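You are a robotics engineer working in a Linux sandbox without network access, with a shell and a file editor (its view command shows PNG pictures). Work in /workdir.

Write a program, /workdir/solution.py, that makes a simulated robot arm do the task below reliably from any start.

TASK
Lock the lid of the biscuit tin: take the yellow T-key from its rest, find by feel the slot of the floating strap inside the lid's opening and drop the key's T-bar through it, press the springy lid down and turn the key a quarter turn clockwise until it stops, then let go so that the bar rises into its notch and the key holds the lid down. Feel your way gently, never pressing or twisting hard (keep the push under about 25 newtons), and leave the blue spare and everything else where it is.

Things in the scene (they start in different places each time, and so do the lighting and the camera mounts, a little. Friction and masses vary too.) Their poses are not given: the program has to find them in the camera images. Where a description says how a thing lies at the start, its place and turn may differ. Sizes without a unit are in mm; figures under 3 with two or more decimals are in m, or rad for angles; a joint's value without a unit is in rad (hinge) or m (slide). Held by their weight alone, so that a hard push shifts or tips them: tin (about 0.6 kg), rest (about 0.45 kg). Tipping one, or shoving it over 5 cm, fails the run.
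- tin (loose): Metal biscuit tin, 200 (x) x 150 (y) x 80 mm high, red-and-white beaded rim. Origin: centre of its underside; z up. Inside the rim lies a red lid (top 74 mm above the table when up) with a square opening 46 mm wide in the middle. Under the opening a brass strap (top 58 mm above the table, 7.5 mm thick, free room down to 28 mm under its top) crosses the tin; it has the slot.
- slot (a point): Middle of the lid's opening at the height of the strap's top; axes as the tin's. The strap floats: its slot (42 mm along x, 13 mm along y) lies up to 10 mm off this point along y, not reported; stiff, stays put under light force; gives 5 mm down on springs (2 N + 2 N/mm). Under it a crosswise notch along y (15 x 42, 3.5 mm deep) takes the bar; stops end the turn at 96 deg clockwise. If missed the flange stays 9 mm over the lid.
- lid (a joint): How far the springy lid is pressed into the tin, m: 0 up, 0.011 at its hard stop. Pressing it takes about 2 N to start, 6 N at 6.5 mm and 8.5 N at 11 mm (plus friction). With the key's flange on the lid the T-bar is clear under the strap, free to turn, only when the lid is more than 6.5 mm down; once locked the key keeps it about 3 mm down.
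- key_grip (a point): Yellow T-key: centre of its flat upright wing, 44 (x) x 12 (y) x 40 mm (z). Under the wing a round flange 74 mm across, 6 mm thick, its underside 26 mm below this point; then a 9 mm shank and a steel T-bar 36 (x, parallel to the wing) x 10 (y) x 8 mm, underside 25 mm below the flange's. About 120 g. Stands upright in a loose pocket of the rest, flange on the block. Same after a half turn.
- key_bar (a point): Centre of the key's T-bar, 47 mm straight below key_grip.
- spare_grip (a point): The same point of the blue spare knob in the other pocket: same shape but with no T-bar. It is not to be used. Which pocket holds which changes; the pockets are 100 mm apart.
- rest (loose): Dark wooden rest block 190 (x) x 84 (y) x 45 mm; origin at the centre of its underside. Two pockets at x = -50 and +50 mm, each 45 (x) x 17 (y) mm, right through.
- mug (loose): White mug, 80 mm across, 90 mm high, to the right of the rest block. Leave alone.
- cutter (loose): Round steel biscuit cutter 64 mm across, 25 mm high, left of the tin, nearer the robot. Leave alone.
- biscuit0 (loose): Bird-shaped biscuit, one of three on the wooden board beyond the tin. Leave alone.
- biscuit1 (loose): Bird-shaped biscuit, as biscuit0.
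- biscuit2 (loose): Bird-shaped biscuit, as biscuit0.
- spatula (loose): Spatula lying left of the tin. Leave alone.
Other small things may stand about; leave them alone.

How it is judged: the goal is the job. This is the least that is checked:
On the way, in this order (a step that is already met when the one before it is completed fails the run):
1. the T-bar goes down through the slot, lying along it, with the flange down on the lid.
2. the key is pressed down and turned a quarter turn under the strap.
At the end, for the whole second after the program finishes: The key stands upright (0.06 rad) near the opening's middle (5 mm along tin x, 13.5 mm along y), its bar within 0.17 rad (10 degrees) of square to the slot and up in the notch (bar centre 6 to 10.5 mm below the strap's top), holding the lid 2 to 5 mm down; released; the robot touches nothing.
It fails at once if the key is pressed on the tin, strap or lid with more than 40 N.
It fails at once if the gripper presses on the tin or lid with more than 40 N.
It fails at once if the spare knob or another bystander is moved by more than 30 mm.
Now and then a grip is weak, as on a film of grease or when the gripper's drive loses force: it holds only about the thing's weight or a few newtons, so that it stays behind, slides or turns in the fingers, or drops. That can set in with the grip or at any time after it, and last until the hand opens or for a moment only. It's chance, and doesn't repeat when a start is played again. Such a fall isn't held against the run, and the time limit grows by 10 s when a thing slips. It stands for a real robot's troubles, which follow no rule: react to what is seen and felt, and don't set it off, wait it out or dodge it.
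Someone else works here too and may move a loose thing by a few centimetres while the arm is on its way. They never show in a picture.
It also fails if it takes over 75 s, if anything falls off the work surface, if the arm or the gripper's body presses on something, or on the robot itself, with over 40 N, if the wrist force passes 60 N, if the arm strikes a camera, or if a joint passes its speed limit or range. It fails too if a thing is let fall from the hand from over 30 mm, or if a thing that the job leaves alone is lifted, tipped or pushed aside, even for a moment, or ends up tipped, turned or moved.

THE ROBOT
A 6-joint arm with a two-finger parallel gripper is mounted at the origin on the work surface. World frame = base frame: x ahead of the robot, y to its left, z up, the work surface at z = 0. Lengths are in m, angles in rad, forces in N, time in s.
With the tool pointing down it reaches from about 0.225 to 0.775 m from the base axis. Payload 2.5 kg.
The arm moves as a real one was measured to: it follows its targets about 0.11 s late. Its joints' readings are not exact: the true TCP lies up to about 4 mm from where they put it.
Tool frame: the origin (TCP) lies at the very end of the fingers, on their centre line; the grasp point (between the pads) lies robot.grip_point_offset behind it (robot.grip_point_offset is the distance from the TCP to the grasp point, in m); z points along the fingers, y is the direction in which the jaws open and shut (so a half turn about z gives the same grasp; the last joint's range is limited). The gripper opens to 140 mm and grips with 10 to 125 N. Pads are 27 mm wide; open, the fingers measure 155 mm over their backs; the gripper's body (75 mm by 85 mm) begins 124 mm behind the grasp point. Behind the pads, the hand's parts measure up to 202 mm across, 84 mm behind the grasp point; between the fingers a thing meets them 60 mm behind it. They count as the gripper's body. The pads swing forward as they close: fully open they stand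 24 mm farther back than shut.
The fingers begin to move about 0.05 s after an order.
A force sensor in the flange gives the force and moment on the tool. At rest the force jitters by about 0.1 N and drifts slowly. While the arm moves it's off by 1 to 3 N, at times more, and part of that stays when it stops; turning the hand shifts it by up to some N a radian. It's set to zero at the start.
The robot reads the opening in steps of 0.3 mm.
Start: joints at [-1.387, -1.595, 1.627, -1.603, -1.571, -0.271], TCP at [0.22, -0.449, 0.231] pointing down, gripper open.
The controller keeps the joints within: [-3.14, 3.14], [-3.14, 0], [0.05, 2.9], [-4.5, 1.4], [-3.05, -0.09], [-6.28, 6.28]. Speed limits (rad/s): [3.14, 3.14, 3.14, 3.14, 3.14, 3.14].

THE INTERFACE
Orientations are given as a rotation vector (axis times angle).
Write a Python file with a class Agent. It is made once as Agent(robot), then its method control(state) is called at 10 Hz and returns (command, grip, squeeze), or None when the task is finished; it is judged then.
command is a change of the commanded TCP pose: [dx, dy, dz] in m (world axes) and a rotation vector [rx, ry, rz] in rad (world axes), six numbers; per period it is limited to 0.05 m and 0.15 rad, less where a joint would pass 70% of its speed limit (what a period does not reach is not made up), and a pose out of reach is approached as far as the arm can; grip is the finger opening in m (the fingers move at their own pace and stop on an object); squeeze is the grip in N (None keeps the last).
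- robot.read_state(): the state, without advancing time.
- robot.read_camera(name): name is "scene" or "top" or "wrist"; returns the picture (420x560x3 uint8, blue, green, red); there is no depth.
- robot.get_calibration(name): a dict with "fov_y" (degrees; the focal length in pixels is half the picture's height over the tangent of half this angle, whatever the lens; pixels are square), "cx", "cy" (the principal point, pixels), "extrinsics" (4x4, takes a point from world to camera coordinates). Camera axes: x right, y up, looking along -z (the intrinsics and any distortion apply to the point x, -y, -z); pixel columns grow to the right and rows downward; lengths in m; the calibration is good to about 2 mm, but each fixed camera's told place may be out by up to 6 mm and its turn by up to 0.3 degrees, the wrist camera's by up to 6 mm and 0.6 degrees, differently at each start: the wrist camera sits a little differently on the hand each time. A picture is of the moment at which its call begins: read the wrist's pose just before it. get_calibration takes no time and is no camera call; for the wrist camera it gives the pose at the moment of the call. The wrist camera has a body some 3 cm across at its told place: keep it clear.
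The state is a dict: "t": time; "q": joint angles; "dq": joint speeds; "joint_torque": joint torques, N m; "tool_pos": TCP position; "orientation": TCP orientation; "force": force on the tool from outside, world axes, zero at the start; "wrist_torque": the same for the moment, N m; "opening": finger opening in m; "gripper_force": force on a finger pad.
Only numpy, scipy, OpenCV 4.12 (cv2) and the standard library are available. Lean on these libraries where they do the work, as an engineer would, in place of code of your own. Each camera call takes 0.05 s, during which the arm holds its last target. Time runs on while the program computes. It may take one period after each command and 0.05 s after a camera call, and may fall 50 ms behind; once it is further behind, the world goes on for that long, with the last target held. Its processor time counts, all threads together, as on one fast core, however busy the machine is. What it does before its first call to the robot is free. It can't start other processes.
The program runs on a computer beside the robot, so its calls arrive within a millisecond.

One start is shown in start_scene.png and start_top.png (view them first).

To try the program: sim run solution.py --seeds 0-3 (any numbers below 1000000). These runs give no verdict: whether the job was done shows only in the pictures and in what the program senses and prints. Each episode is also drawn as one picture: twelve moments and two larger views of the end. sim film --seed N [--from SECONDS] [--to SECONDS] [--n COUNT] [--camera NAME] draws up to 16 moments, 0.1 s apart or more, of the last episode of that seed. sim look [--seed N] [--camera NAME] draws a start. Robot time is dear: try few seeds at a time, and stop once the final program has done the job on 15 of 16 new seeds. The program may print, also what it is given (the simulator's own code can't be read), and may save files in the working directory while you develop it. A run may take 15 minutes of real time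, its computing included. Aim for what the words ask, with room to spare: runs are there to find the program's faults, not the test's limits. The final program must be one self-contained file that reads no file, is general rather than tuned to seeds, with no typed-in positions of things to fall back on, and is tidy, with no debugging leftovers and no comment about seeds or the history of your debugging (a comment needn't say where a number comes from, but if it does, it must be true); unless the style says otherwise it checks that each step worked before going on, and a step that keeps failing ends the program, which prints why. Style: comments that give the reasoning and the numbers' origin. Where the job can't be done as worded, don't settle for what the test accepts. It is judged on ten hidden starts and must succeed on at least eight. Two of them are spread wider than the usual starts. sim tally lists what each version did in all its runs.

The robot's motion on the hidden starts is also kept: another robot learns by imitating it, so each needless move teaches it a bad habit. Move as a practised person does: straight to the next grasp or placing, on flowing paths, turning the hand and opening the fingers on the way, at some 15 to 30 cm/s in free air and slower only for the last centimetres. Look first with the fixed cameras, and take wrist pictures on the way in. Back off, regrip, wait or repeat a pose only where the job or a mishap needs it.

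View /workdir/start_scene.png

View /workdir/start_top.png

```bash
cd /workdir; ls -la; sim --help; sim run --help; sim look --help; sim film --help; python3 -c "import cv2,scipy,sys;print(cv2.__version__,scipy.__version__,sys.version)"; nproc
```

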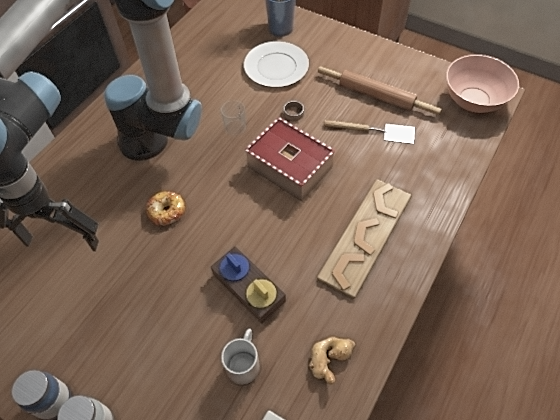

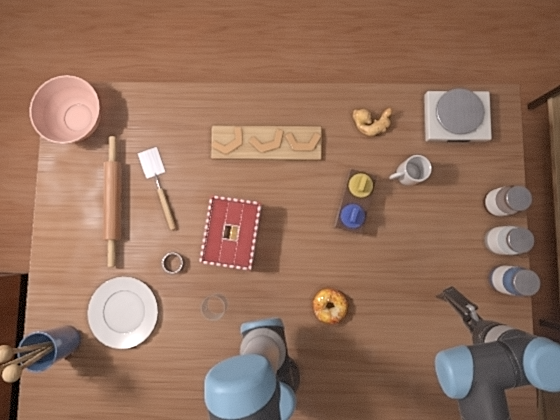

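```text
total 676
drwxr-xr-x  3 agent agent   4096 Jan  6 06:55 .
drwxr-xr-x 23 root  root    4096 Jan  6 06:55 ..
drwxr-xr-x  2 agent agent   4096 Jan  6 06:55 pics
-rw-r--r--  1 agent agent 348145 Jan  1  1970 start_scene.png
-rw-r--r--  1 agent agent 329508 Jan  1  1970 start_top.png
usage: sim [-h] {run,look,film,tally} ...

positional arguments:
  {run,look,film,tally}

options:
  -h, --help            show this help message and exit
usage: sim run [-h] [--seeds SEEDS] [--film] program

positional arguments:
  program

options:
  -h, --help     show this help message and exit
  --seeds SEEDS
  --film
usage: sim look [-h] [--seed SEED] [--camera CAMERA]

options:
  -h, --help       show this help message and exit
  --seed SEED
  --camera CAMERA
usage: sim film [-h] [--seed SEED] [--from START] [--to STOP] [--n N]
                [--camera CAMERA]

options:
  -h, --help       show this help message and exit
  --seed SEED
  --from START
  --to STOP
  --n N
  --camera CAMERA
4.12.0 1.16.1 3.13.15 (main, Aug  5 2026, 12:25:43) [GCC 15.3.0]
4
```

```bash
cd /workdir; for s in 1 2 3; do sim look --seed $s; done; sim look --seed 1 --camera wrist; ls -la pics; sim tally
```

```text
picture: /workdir/pics/look_1.png
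picture: /workdir/pics/look_2.png
picture: /workdir/pics/look_3.png
picture: /workdir/pics/look_4.png
total 1384
drwxr-xr-x 2 agent agent   4096 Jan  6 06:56 .
drwxr-xr-x 3 agent agent   4096 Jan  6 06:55 ..
-rw-r--r-- 1 agent agent 353846 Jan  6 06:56 look_1.png
-rw-r--r-- 1 agent agent 354391 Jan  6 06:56 look_2.png
-rw-r--r-- 1 agent agent 355632 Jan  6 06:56 look_3.png
-rw-r--r-- 1 agent agent 338805 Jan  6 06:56 look_4.png
no runs yet
```

```bash
cd /workdir; python3 -c "
import cv2,numpy as np
im=[cv2.imread(f'pics/look_{i}.png') for i in (1,2,3,4)]
print([i.shape for i in im])
cv2.imwrite('m.png',np.vstack([np.hstack(im[:2]),np.hstack(im[2:])]))"
```

View /workdir/m.png

```text
[(420, 560, 3), (420, 560, 3), (420, 560, 3), (420, 560, 3)]
```

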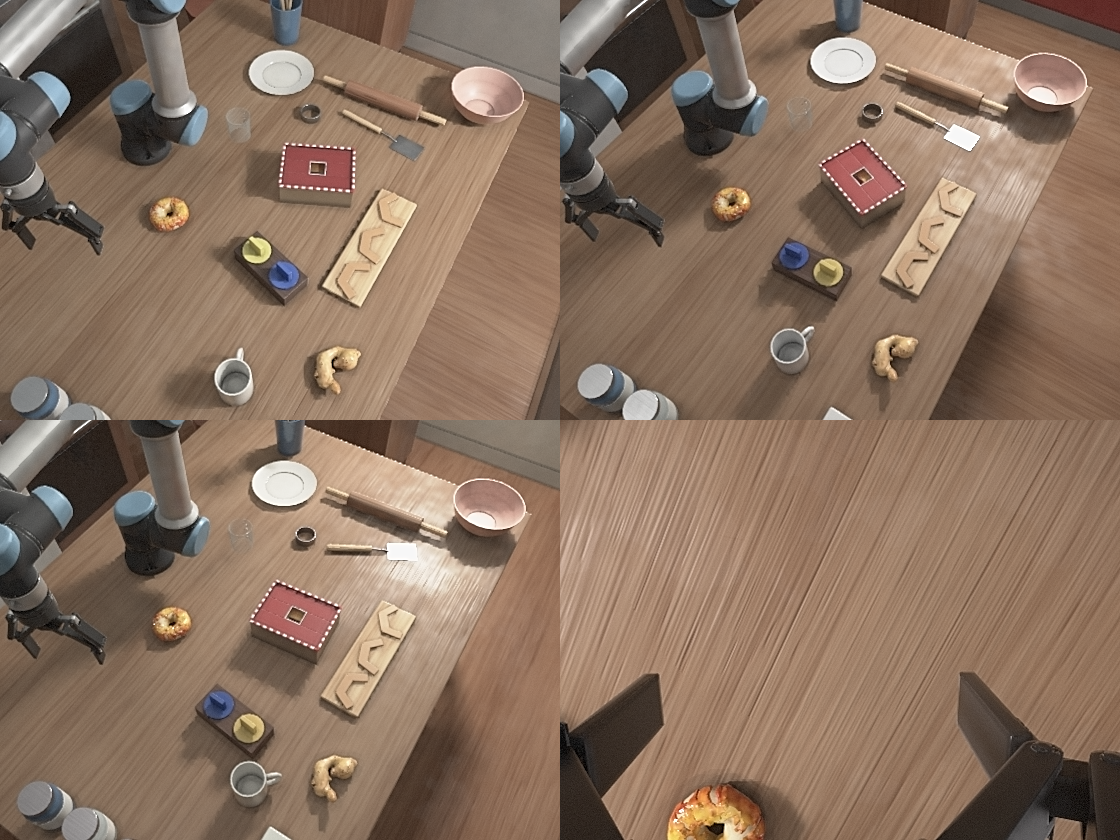

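```bash
cd /workdir; mkdir -p dev data; cat > dev/probe.py <<'E'
import numpy as np, pickle, os, time
class Agent:
    def __init__(s, robot):
        s.r=robot
        st=robot.read_state()
        d={'state':st}
        for n in ('scene','top','wrist'):
            d[n]=(robot.read_camera(n),robot.get_calibration(n))
        k=len([f for f in os.listdir('/workdir/data') if f.startswith('start')])
        pickle.dump(d,open(f'/workdir/data/start{k}.pkl','wb'))
        if k==0:
            np.set_printoptions(precision=4,suppress=True)
            print(st, robot.grip_point_offset, [a for a in dir(robot) if not a.startswith('_')])
            for n in ('scene','top','wrist'): print(n,d[n][1])
    def control(s,st): return None
E
sim run dev/probe.py --seeds 0-7; ls data pics
```

```text
seed 0: ran (1.45 s)
  peaks (forces smoothed over 0.04 s; joint_speed as a share of its limit): {'wrist_N': 0.01, 'joint_speed': 0.0}
seed 1: ran (1.45 s)
  peaks (forces smoothed over 0.04 s; joint_speed as a share of its limit): {'wrist_N': 0.01, 'joint_speed': 0.0}
  printed:
    {'t': 0.0, 'q': array([-1.3873, -1.5945,  1.6272, -1.6035, -1.5708, -0.2713]), 'dq': array([ 0.0002,  0.0003, -0.001 ,  0.0004,  0.0008,  0.0004]), 'joint_torque': array([  0.0067, -22.3519, -23.7228,  -2.6573,   0.0054,   0.0062]), 'tool_pos': array([ 0.2196, -0.4492,  0.2312]), 'orientation': array([ 2.6651, -1.6634, -0.    ]), 'force': array([0., 0., 0.]), 'wrist_torque': array([0.0077, 0.0051, 0.0029]), 'gripper_force': 0.0, 'opening': 0.140007} 0.0188 ['IKError', 'get_calibration', 'grip_point_offset', 'read_camera', 'read_state']
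    scene {'fov_y': 43.69967854206841, 'cx': 286.21527606629365, 'cy': 206.22997565147244, 'extrinsics': array([[ 0.8574,  0.5146,  0.0061, -0.4299],
           [-0.4299,  0.7097,  0.5581,  0.1846],
           [ 0.2829, -0.4812,  0.8297, -1.6026],
           [ 0.    ,  0.    ,  0.    ,  1.    ]])}
    top {'fov_y': 56.19733445694089, 'cx': 278.17530238186566, 'cy': 204.90125008980561, 'extrinsics': array([[-0.0201, -0.9998, -0.0032, -0.0044],
           [ 0.9936, -0.0203,  0.111 , -0.5167],
           [-0.111 , -0.0009,  0.9938, -1.2277],
           [ 0.    ,  0.    ,  0.    ,  1.    ]])}
    wrist {'fov_y': 50.19089167339379, 'cx': 277.18791824985834, 'cy': 209.7381021065634, 'extrinsics': array([[-0.8984, -0.4392, -0.0003, -0.0084],
           [ 0.4267, -0.8726, -0.2375, -0.4561],
           [ 0.1041, -0.2135,  0.9714, -0.5804],
           [ 0.    ,  0.    ,  0.    ,  1.    ]])}
seed 2: ran (1.45 s)
  peaks (forces smoothed over 0.04 s; joint_speed as a share of its limit): {'wrist_N': 0.01, 'joint_speed': 0.0}
seed 3: ran (1.45 s)
  peaks (forces smoothed over 0.04 s; joint_speed as a share of its limit): {'wrist_N': 0.01, 'joint_speed': 0.0}
seed 4: ran (1.45 s)
  peaks (forces smoothed over 0.04 s; joint_speed as a share of its limit): {'wrist_N': 0.01, 'joint_speed': 0.0}
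seed 5: ran (1.45 s)
  peaks (forces smoothed over 0.04 s; joint_speed as a share of its limit): {'wrist_N': 0.01, 'joint_speed': 0.0}
seed 6: ran (1.45 s)
  peaks (forces smoothed over 0.04 s; joint_speed as a share of its limit): {'wrist_N': 0.01, 'joint_speed': 0.0}
seed 7: ran (1.45 s)
  peaks (forces smoothed over 0.04 s; joint_speed as a share of its limit): {'wrist_N': 0.01, 'joint_speed': 0.0}
8 run
data:
start0.pkl
start1.pkl
start2.pkl
start3.pkl
start4.pkl
start5.pkl
start6.pkl
start7.pkl

pics:
look_1.png
look_2.png
look_3.png
look_4.png
```

```bash
cd /workdir; cat > dev/v.py <<'E'
import pickle,cv2,numpy as np
from scipy.spatial.transform import Rotation as R
np.set_printoptions(precision=4,suppress=True)
ims=[]
for k in range(8):
    d=pickle.load(open(f'data/start{k}.pkl','rb'))
    st=d['state']; T=np.eye(4); T[:3,:3]=R.from_rotvec(st['orientation']).as_matrix(); T[:3,3]=st['tool_pos']
    C=np.linalg.inv(T)@np.linalg.inv(d['wrist'][1]['extrinsics'])
    print(k,C[:3,3],R.from_matrix(C[:3,:3]).as_euler('xyz',degrees=True),d['wrist'][1]['fov_y'], np.linalg.inv(d['top'][1]['extrinsics'])[:3,3],np.linalg.inv(d['scene'][1]['extrinsics'])[:3,3])
    if k==0: print(C, T)
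    ims.append(cv2.resize(d['top'][0][110:310,160:440],None,fx=2,fy=2,interpolation=cv2.INTER_CUBIC))
cv2.imwrite('m.png',np.vstack([np.hstack(ims[0:3]),np.hstack(ims[3:6]),np.hstack(ims[6:8]+[ims[0]*0])]))
E
python3 dev/v.py
```

View /workdir/m.png

```text
0 [ 0.0809  0.0086 -0.2243] [166.2604  -0.0173  90.0027] 50.19089167339379 [ 0.377  -0.016   1.2774] [ 0.9013 -0.681   1.2293]
[[-0.      0.9714  0.2375  0.0809]
 [ 1.     -0.      0.0003  0.0086]
 [ 0.0003  0.2375 -0.9714 -0.2243]
 [ 0.      0.      0.      1.    ]] [[ 0.4393 -0.8984 -0.      0.2196]
 [-0.8984 -0.4393 -0.     -0.4492]
 [ 0.      0.     -1.      0.2312]
 [ 0.      0.      0.      1.    ]]
1 [ 0.0809  0.0086 -0.2243] [166.2604  -0.0173  90.0027] 50.19089167339379 [0.3884 0.0009 1.2827] [ 0.9178 -0.6534  1.2534]
2 [ 0.0809  0.0086 -0.2243] [166.2604  -0.0173  90.0027] 50.19089167339379 [ 0.4014 -0.0159  1.2836] [ 0.917  -0.6688  1.2547]
3 [ 0.0809  0.0086 -0.2243] [166.2604  -0.0173  90.0027] 50.19089167339379 [ 0.3945 -0.0266  1.2564] [ 0.8985 -0.6595  1.2676]
4 [ 0.0809  0.0086 -0.2243] [166.2604  -0.0173  90.0027] 50.19089167339379 [ 0.378  -0.0291  1.2808] [ 0.9146 -0.6437  1.2543]
5 [ 0.0809  0.0086 -0.2243] [166.2604  -0.0173  90.0034] 50.19089167339379 [ 0.3869 -0.0042  1.2685] [ 0.9048 -0.6717  1.2535]
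6 [ 0.0809  0.0086 -0.2243] [166.2604  -0.0173  90.0021] 50.19089167339379 [ 0.4141 -0.0302  1.2709] [ 0.9002 -0.6653  1.2602]
7 [ 0.0809  0.0086 -0.2243] [166.2604  -0.0173  90.0034] 50.19089167339379 [ 0.3738 -0.0255  1.2614] [ 0.8928 -0.6767  1.2286]
```

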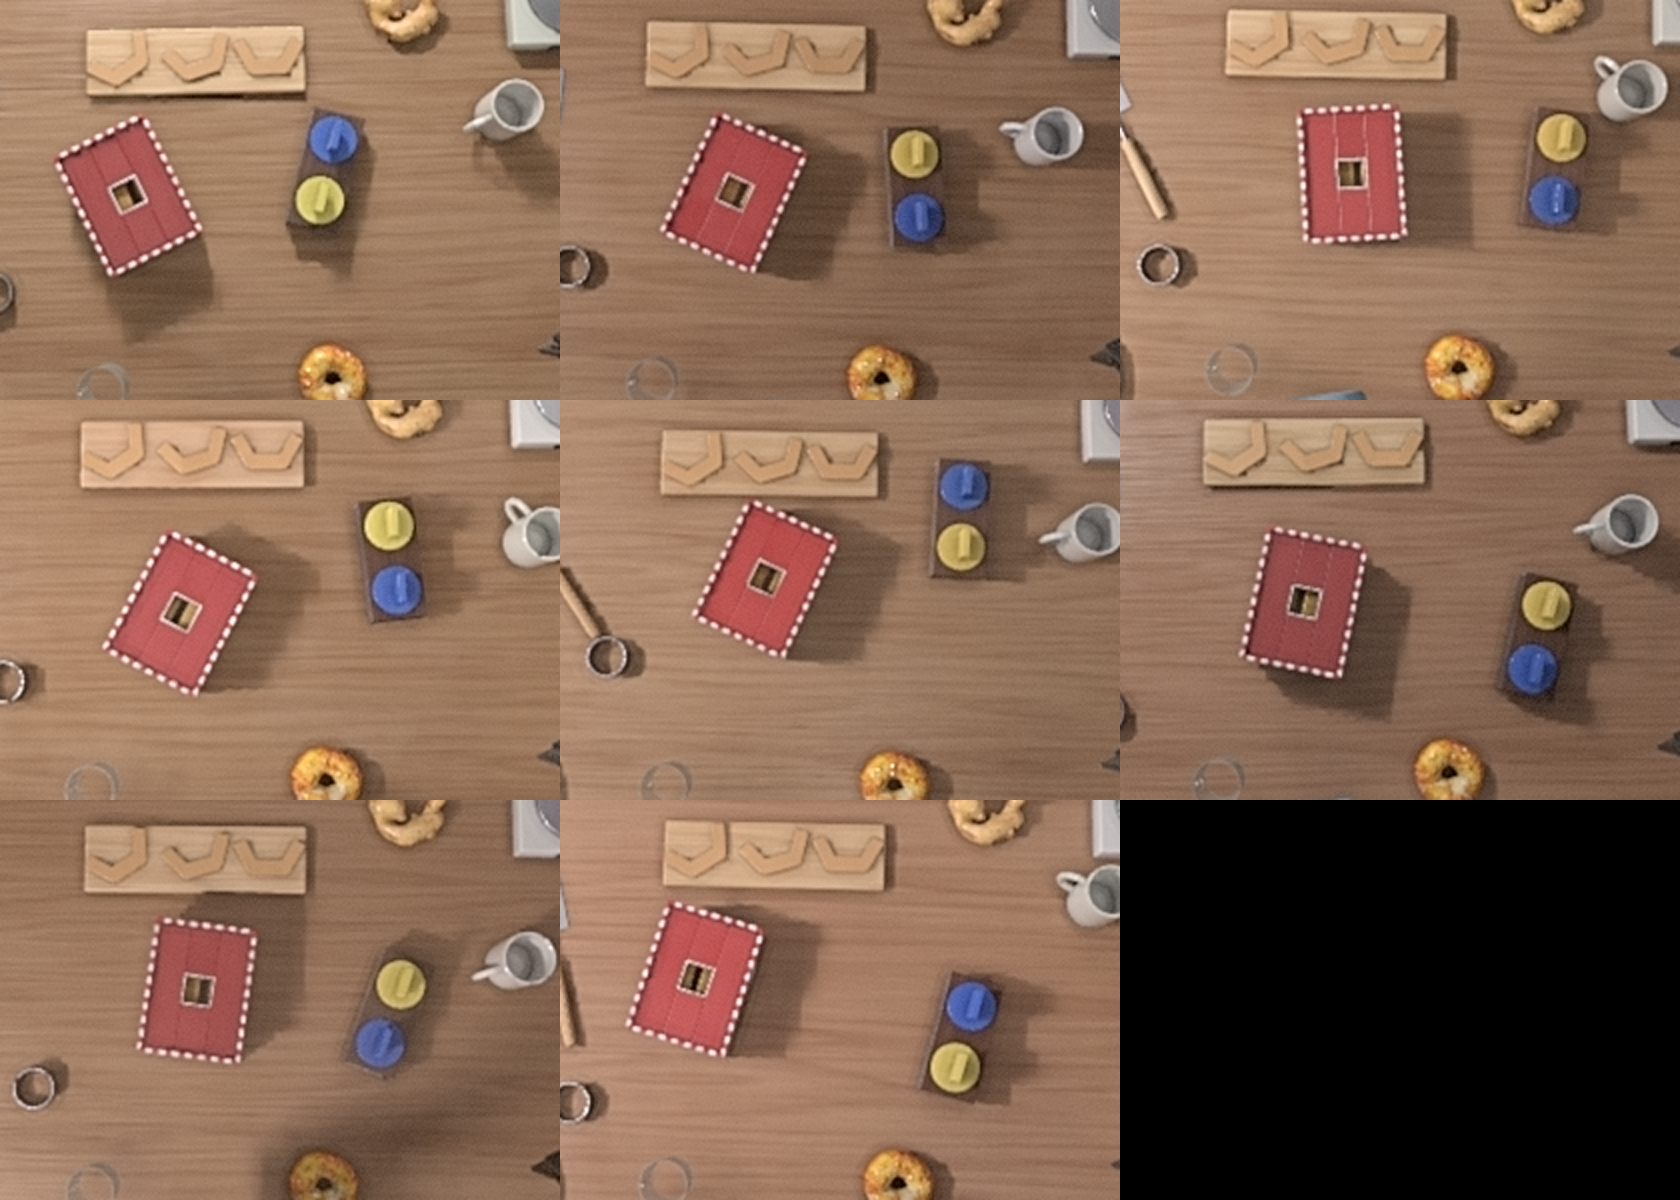

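```bash
cd /workdir; cat > dev/v.py <<'E'
import pickle,cv2,numpy as np
ims=[]
for k in range(8):
    d=pickle.load(open(f'data/start{k}.pkl','rb'))
    w=d['wrist'][0]; print(d['wrist'][1]['cx'],d['wrist'][1]['cy'],d['top'][1]['cx'],d['top'][1]['fov_y'],d['state']['tool_pos'])
    ims.append(cv2.resize(np.hstack([w[230:420,0:130],w[230:420,370:560]]),None,fx=2,fy=2,interpolation=cv2.INTER_CUBIC))
cv2.imwrite('m.png',np.vstack([np.hstack(ims[0:3]),np.hstack(ims[3:6]),np.hstack(ims[6:8]+[ims[0]*0])]))
ims=[]
for k in range(8):
    d=pickle.load(open(f'data/start{k}.pkl','rb'))
    w=d['top'][0]; h=cv2.cvtColor(cv2.GaussianBlur(w,(3,3),0),cv2.COLOR_BGR2HSV)
    H,S,V=[h[...,i].astype(int) for i in range(3)]
    o=w//3
    o[(H>=21)&(H<=36)&(S>100)&(V>60)]=(0,255,255)
    o[((H>=170)|(H<=3))&(S>100)&(V>50)]=(0,0,255)
    o[(H>=105)&(H<=125)&(S>110)&(V>50)]=(255,0,0)
    ims.append(o)
cv2.imwrite('m2.png',np.vstack([np.hstack(ims[0:3]),np.hstack(ims[3:6]),np.hstack(ims[6:8]+[ims[0]*0])]))
E
python3 dev/v.py
```

View /workdir/m.png

View /workdir/m2.png

```text
277.18791824985834 209.7381021065634 278.17530238186566 56.19733445694089 [ 0.2196493  -0.44917996  0.23119886]
277.18791824985834 209.7381021065634 278.17530238186566 56.19733445694089 [ 0.2196493  -0.44917996  0.23119886]
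277.18791824985834 209.7381021065634 278.17530238186566 56.19733445694089 [ 0.2196493  -0.44917996  0.23119886]
277.18791824985834 209.7381021065634 278.17530238186566 56.19733445694089 [ 0.21964391 -0.4491826   0.23119886]
277.18791824985834 209.7381021065634 278.17530238186566 56.19733445694089 [ 0.2196493  -0.44917996  0.23119886]
277.18791824985834 209.7381021065634 278.17530238186566 56.19733445694089 [ 0.2196493  -0.44917996  0.23119886]
277.18791824985834 209.7381021065634 278.17530238186566 56.19733445694089 [ 0.21964391 -0.4491826   0.23119886]
277.18791824985834 209.7381021065634 278.17530238186566 56.19733445694089 [ 0.2196493  -0.44917996  0.23119886]
```

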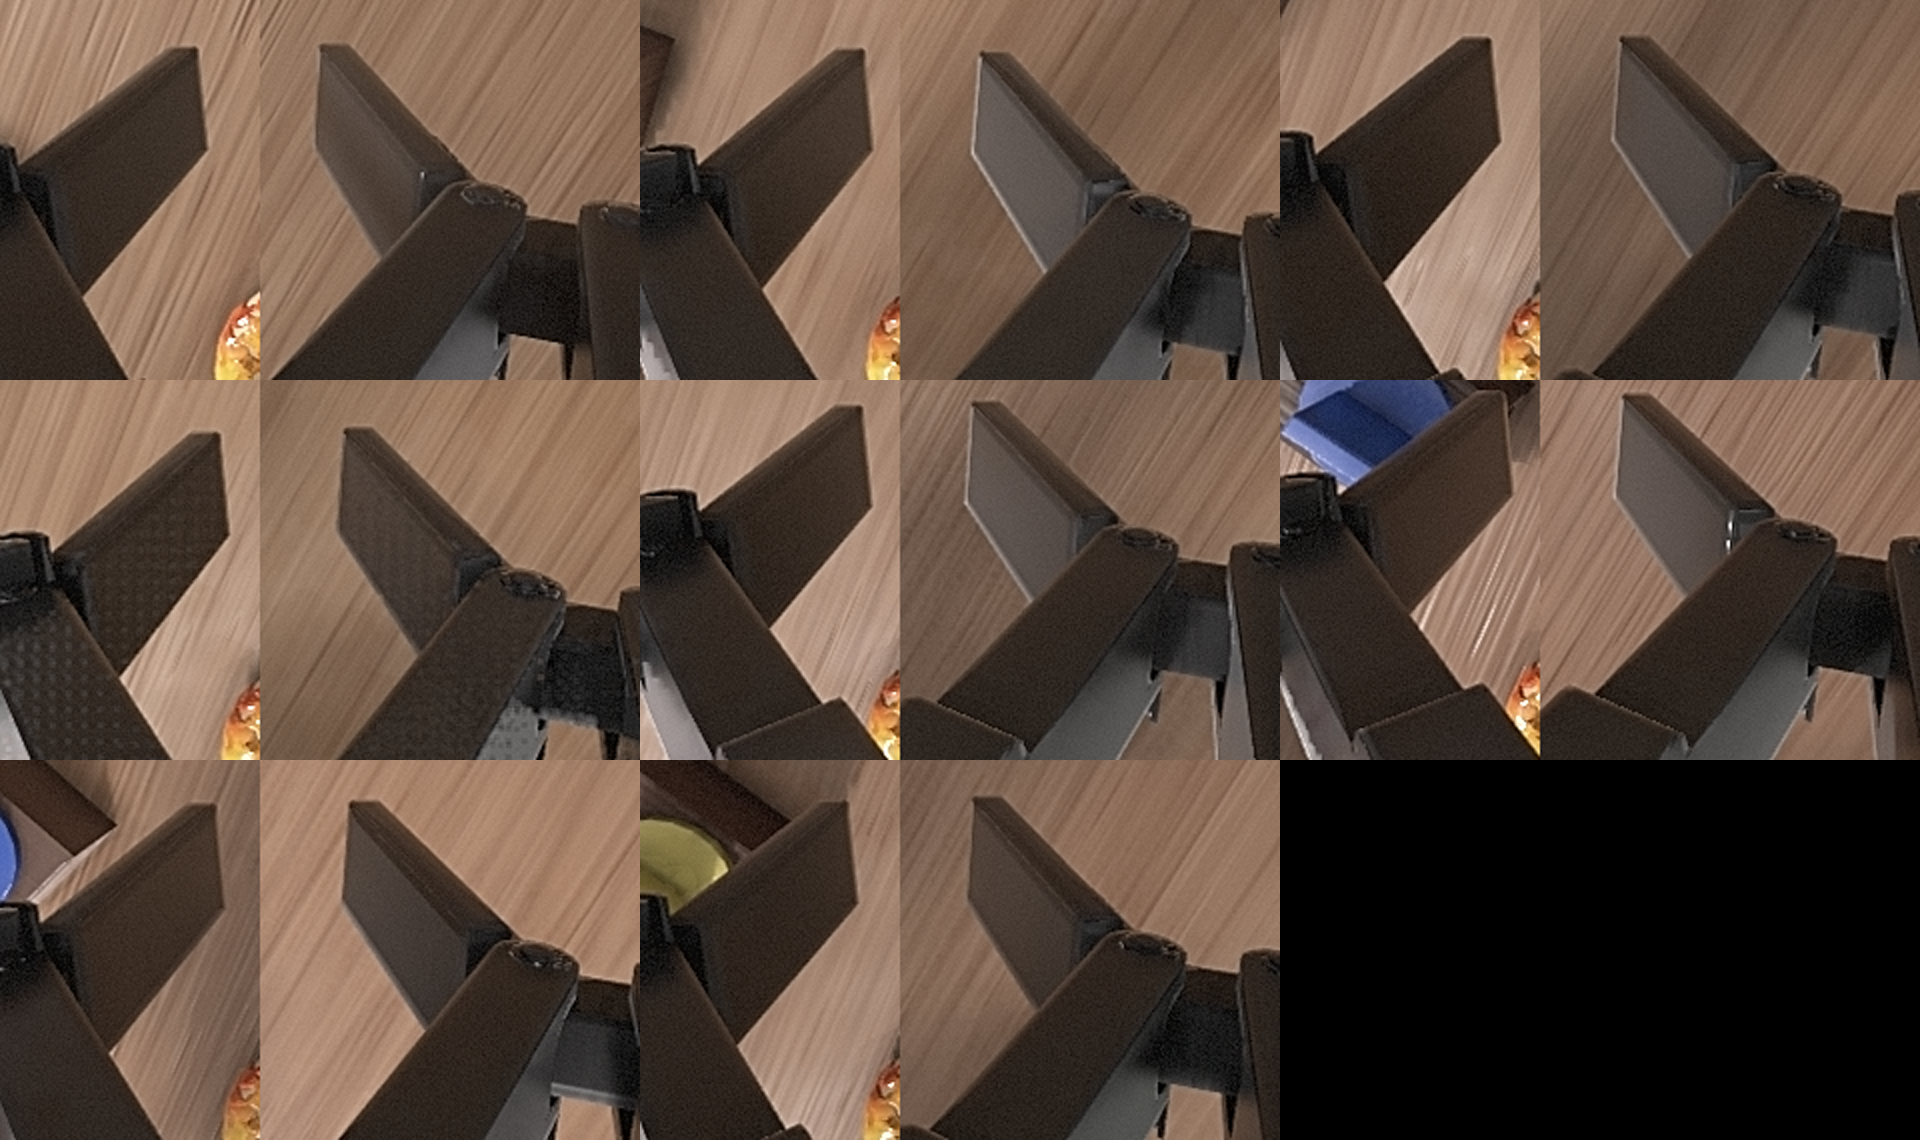

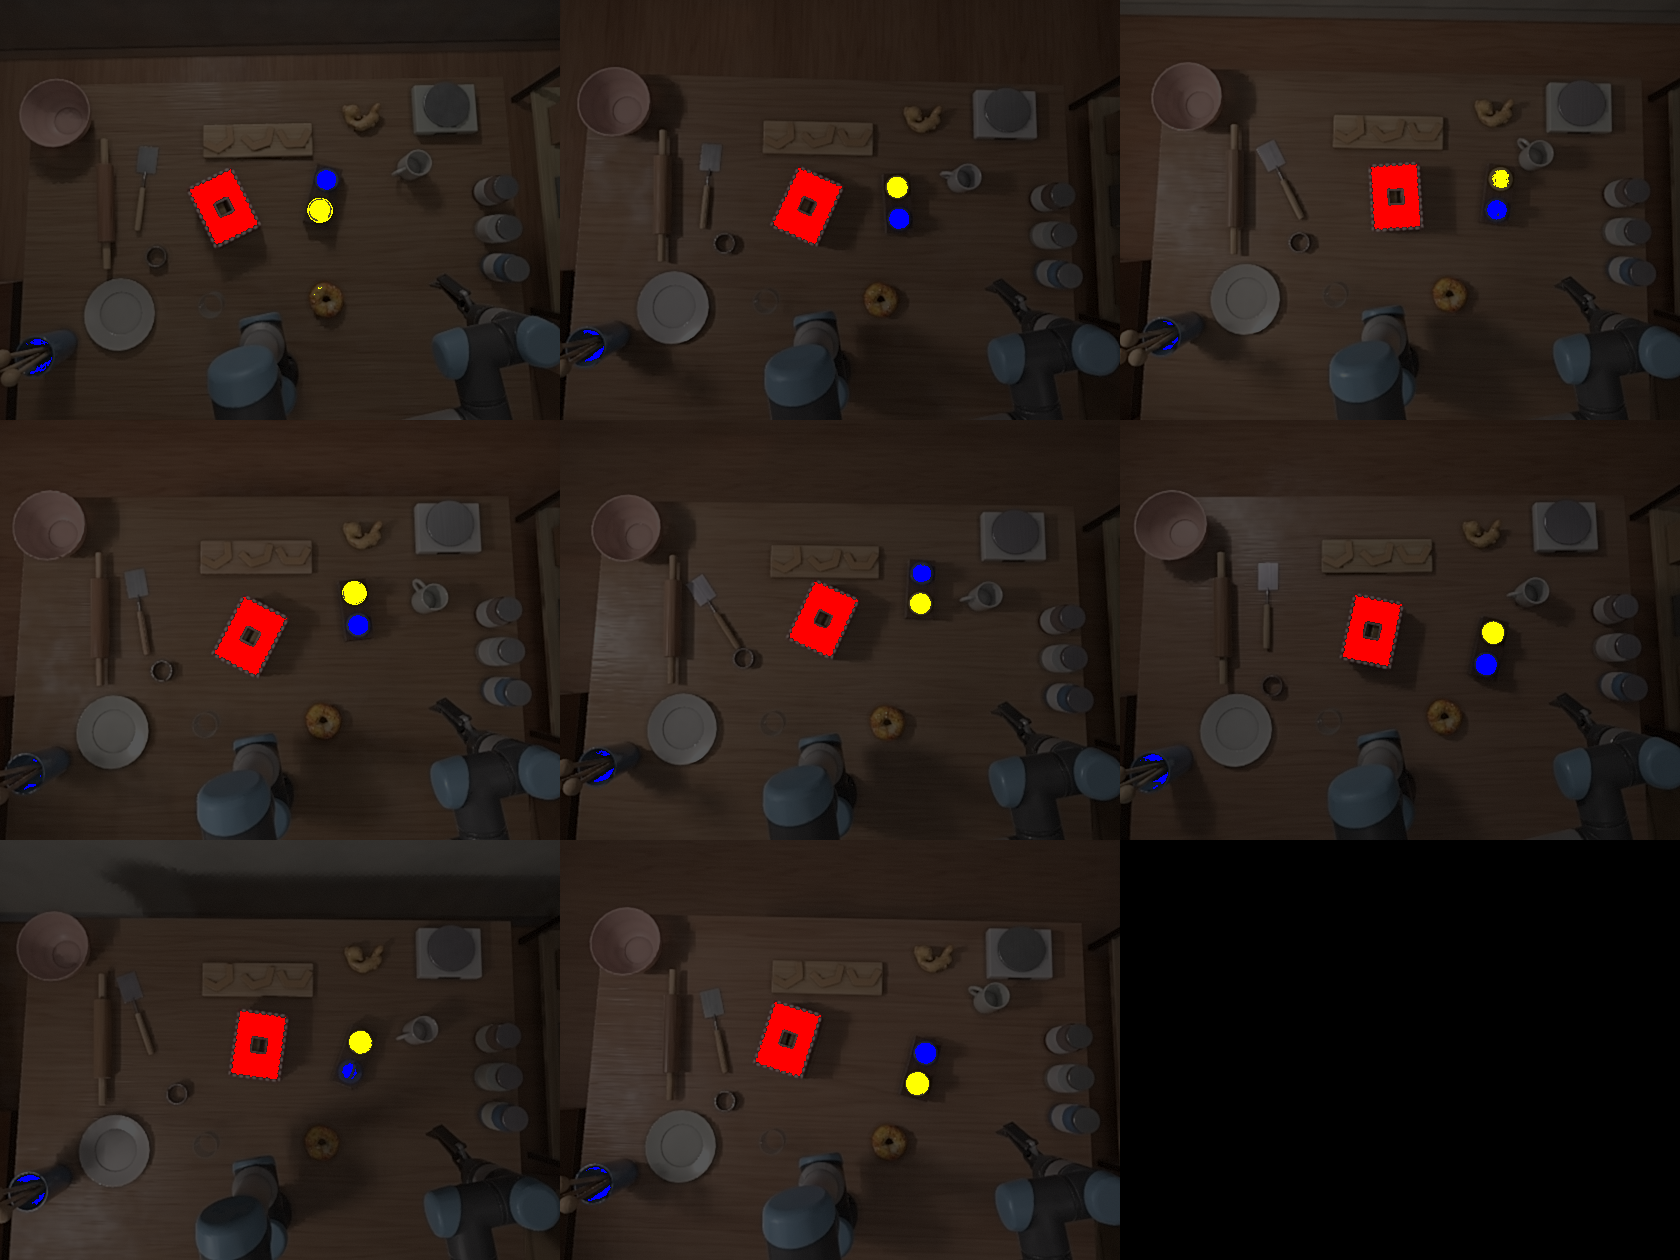

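```bash
cd /workdir; cat > dev/collect.py <<'E'
import numpy as np, pickle, os, cv2
from scipy.spatial.transform import Rotation as R
def down(yaw): return R.from_euler('z',yaw)*R.from_euler('x',np.pi)
def back(cal,uv,z):
    f=210/np.tan(np.radians(cal['fov_y'])/2); C=np.linalg.inv(cal['extrinsics']); uv=np.atleast_2d(uv)
    d=np.c_[(uv[:,0]-cal['cx'])/f,-(uv[:,1]-cal['cy'])/f,-np.ones(len(uv))]@C[:3,:3].T
    return C[:3,3]+d*((z-C[2,3])/d[:,2])[:,None]
def big(m):
    n,l,s,c=cv2.connectedComponentsWithStats(m.astype(np.uint8)); k=1+np.argmax(s[1:,4]); return np.argwhere(l==k)[:,::-1].astype(float)
class Agent:
    def __init__(s, robot):
        s.r=robot; s.st=robot.read_state(); s.p=s.st['tool_pos'].copy(); s.R=R.from_rotvec(s.st['orientation']); s.g=0.14
        s.pics=[]; s.log=[]; s.gen=s.run()
    def pic(s,tag,n='wrist'):
        st=s.r.read_state(); cal=s.r.get_calibration(n); im=s.r.read_camera(n); s.pics.append(dict(tag=tag,n=n,st=st,cal=cal,im=im)); return im,cal
    def move(s,p,yaw,T,tag=None,every=2,settle=4):
        p0=s.p.copy(); R0=s.R; rv=(down(yaw)*R0.inv()).as_rotvec(); n=int(T*10)
        for i in range(1,n+1+settle):
            u=min(i/n,1); u=u*u*(3-2*u)
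            pn=p0+(np.array(p)-p0)*u; Rn=R.from_rotvec(rv*u)*R0
            c=np.r_[pn-s.p,(Rn*s.R.inv()).as_rotvec()]; s.p=pn; s.R=Rn
            yield c
            if tag and i%every==0 and i<n: s.pic(tag+'_mv')
        if tag: s.pic(tag)
    def run(s):
        s.pic('start')
        im,cal=s.pic('top','top'); s.pic('scene','scene')
        H,S,V=cv2.split(cv2.cvtColor(cv2.GaussianBlur(im,(3,3),0),cv2.COLOR_BGR2HSV))
        y=back(cal,big((H>=21)&(H<=36)&(S>100)&(V>60)).mean(0),0.055)[0]
        bm=(H>=105)&(H<=125)&(S>110)&(V>50); bm[:,:150]=0
        b=back(cal,big(bm).mean(0),0.055)[0]
        P=back(cal,big(((H>=170)|(H<=3))&(S>100)&(V>50)),0.074)
        (cx,cy),(w,h),a=cv2.minAreaRect((P[:,:2]*1000).astype(np.float32)); a=np.radians(a+(90 if h>w else 0)); a=(a+np.pi/2)%np.pi-np.pi/2
        t=np.array([cx,cy])/1000; ky=np.arctan((y-b)[1]/(y-b)[0]); print(y,ky,t,a,w,h)
        s.info=dict(key=y,ky=ky,tin=t,ty=a)
        yield from s.move([*t,0.2],a,3,'tin',4)
        for dy,z,dx in ((-1.5,0.12,0),(-0.75,0.16,0.03),(0.75,0.11,0),(1.5,0.16,-0.03),(0,0.11,0)):
            yield from s.move([t[0]+dx,t[1],z],a+dy,1.8,'tin',100)
        yield from s.move([y[0],y[1],0.2],ky,1.5,'key',3)
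        s.g=0.05
        yield from s.move([y[0],y[1],0.11],ky,1,'key',3)
        s.g=0.07
        yield from s.move([y[0],y[1],0.06],ky,1,'key',3)
        s.g=0.0
        yield from s.move([y[0],y[1],0.06],ky,1,'grip',100)
        yield from s.move([y[0],y[1],0.135],ky,1,'lift',3)
        yield from s.move([*t,0.135],a,1.6,'carry',1)
        yield from s.move([*t,0.11],a,1,'hover',100)
        s.pic('top2','top'); s.pic('scene2','scene')
        k=os.getpid()
        pickle.dump(dict(pics=s.pics,log=s.log,info=s.info),open(f'/workdir/data/col_{y[0]:.3f}.pkl','wb'))
    def control(s,st):
        s.st=st; s.log.append((st,s.p.copy(),s.R.as_rotvec()))
        c=next(s.gen,None)
        return None if c is None else (c,s.g,40)
E
sim run dev/collect.py --seeds 1-2; ls data pics
```

```text
seed 1: ran (29.25 s)
  peaks (forces smoothed over 0.04 s; joint_speed as a share of its limit): {'wrist_N': 4.36, 'joint_speed': 0.39}
  printed:
    [ 0.4949241  -0.14389242  0.055     ] -0.23615439932215535 [0.51022186 0.15418246] 0.45972994751915053 194.62405395507812 145.1813201904297
seed 2: ran (29.25 s)
  peaks (forces smoothed over 0.04 s; joint_speed as a share of its limit): {'wrist_N': 5.06, 'joint_speed': 0.4}; upsets: ['tin was moved 19 mm at 4.5 s']
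  printed:
    [ 0.58120746 -0.21293752  0.055     ] 0.06179531249573804 [0.51514209 0.06885689] -0.40939763436573884 148.39764404296875 201.24874877929688
seed 1 drawn, picture: /workdir/pics/film_10_1.png
seed 2 drawn, picture: /workdir/pics/film_10_2.png
2 run
data:
col_0.495.pkl
col_0.581.pkl
start0.pkl
start1.pkl
start2.pkl
start3.pkl
start4.pkl
start5.pkl
start6.pkl
start7.pkl

pics:
film_10_1.png
film_10_2.png
look_1.png
look_2.png
look_3.png
look_4.png
```

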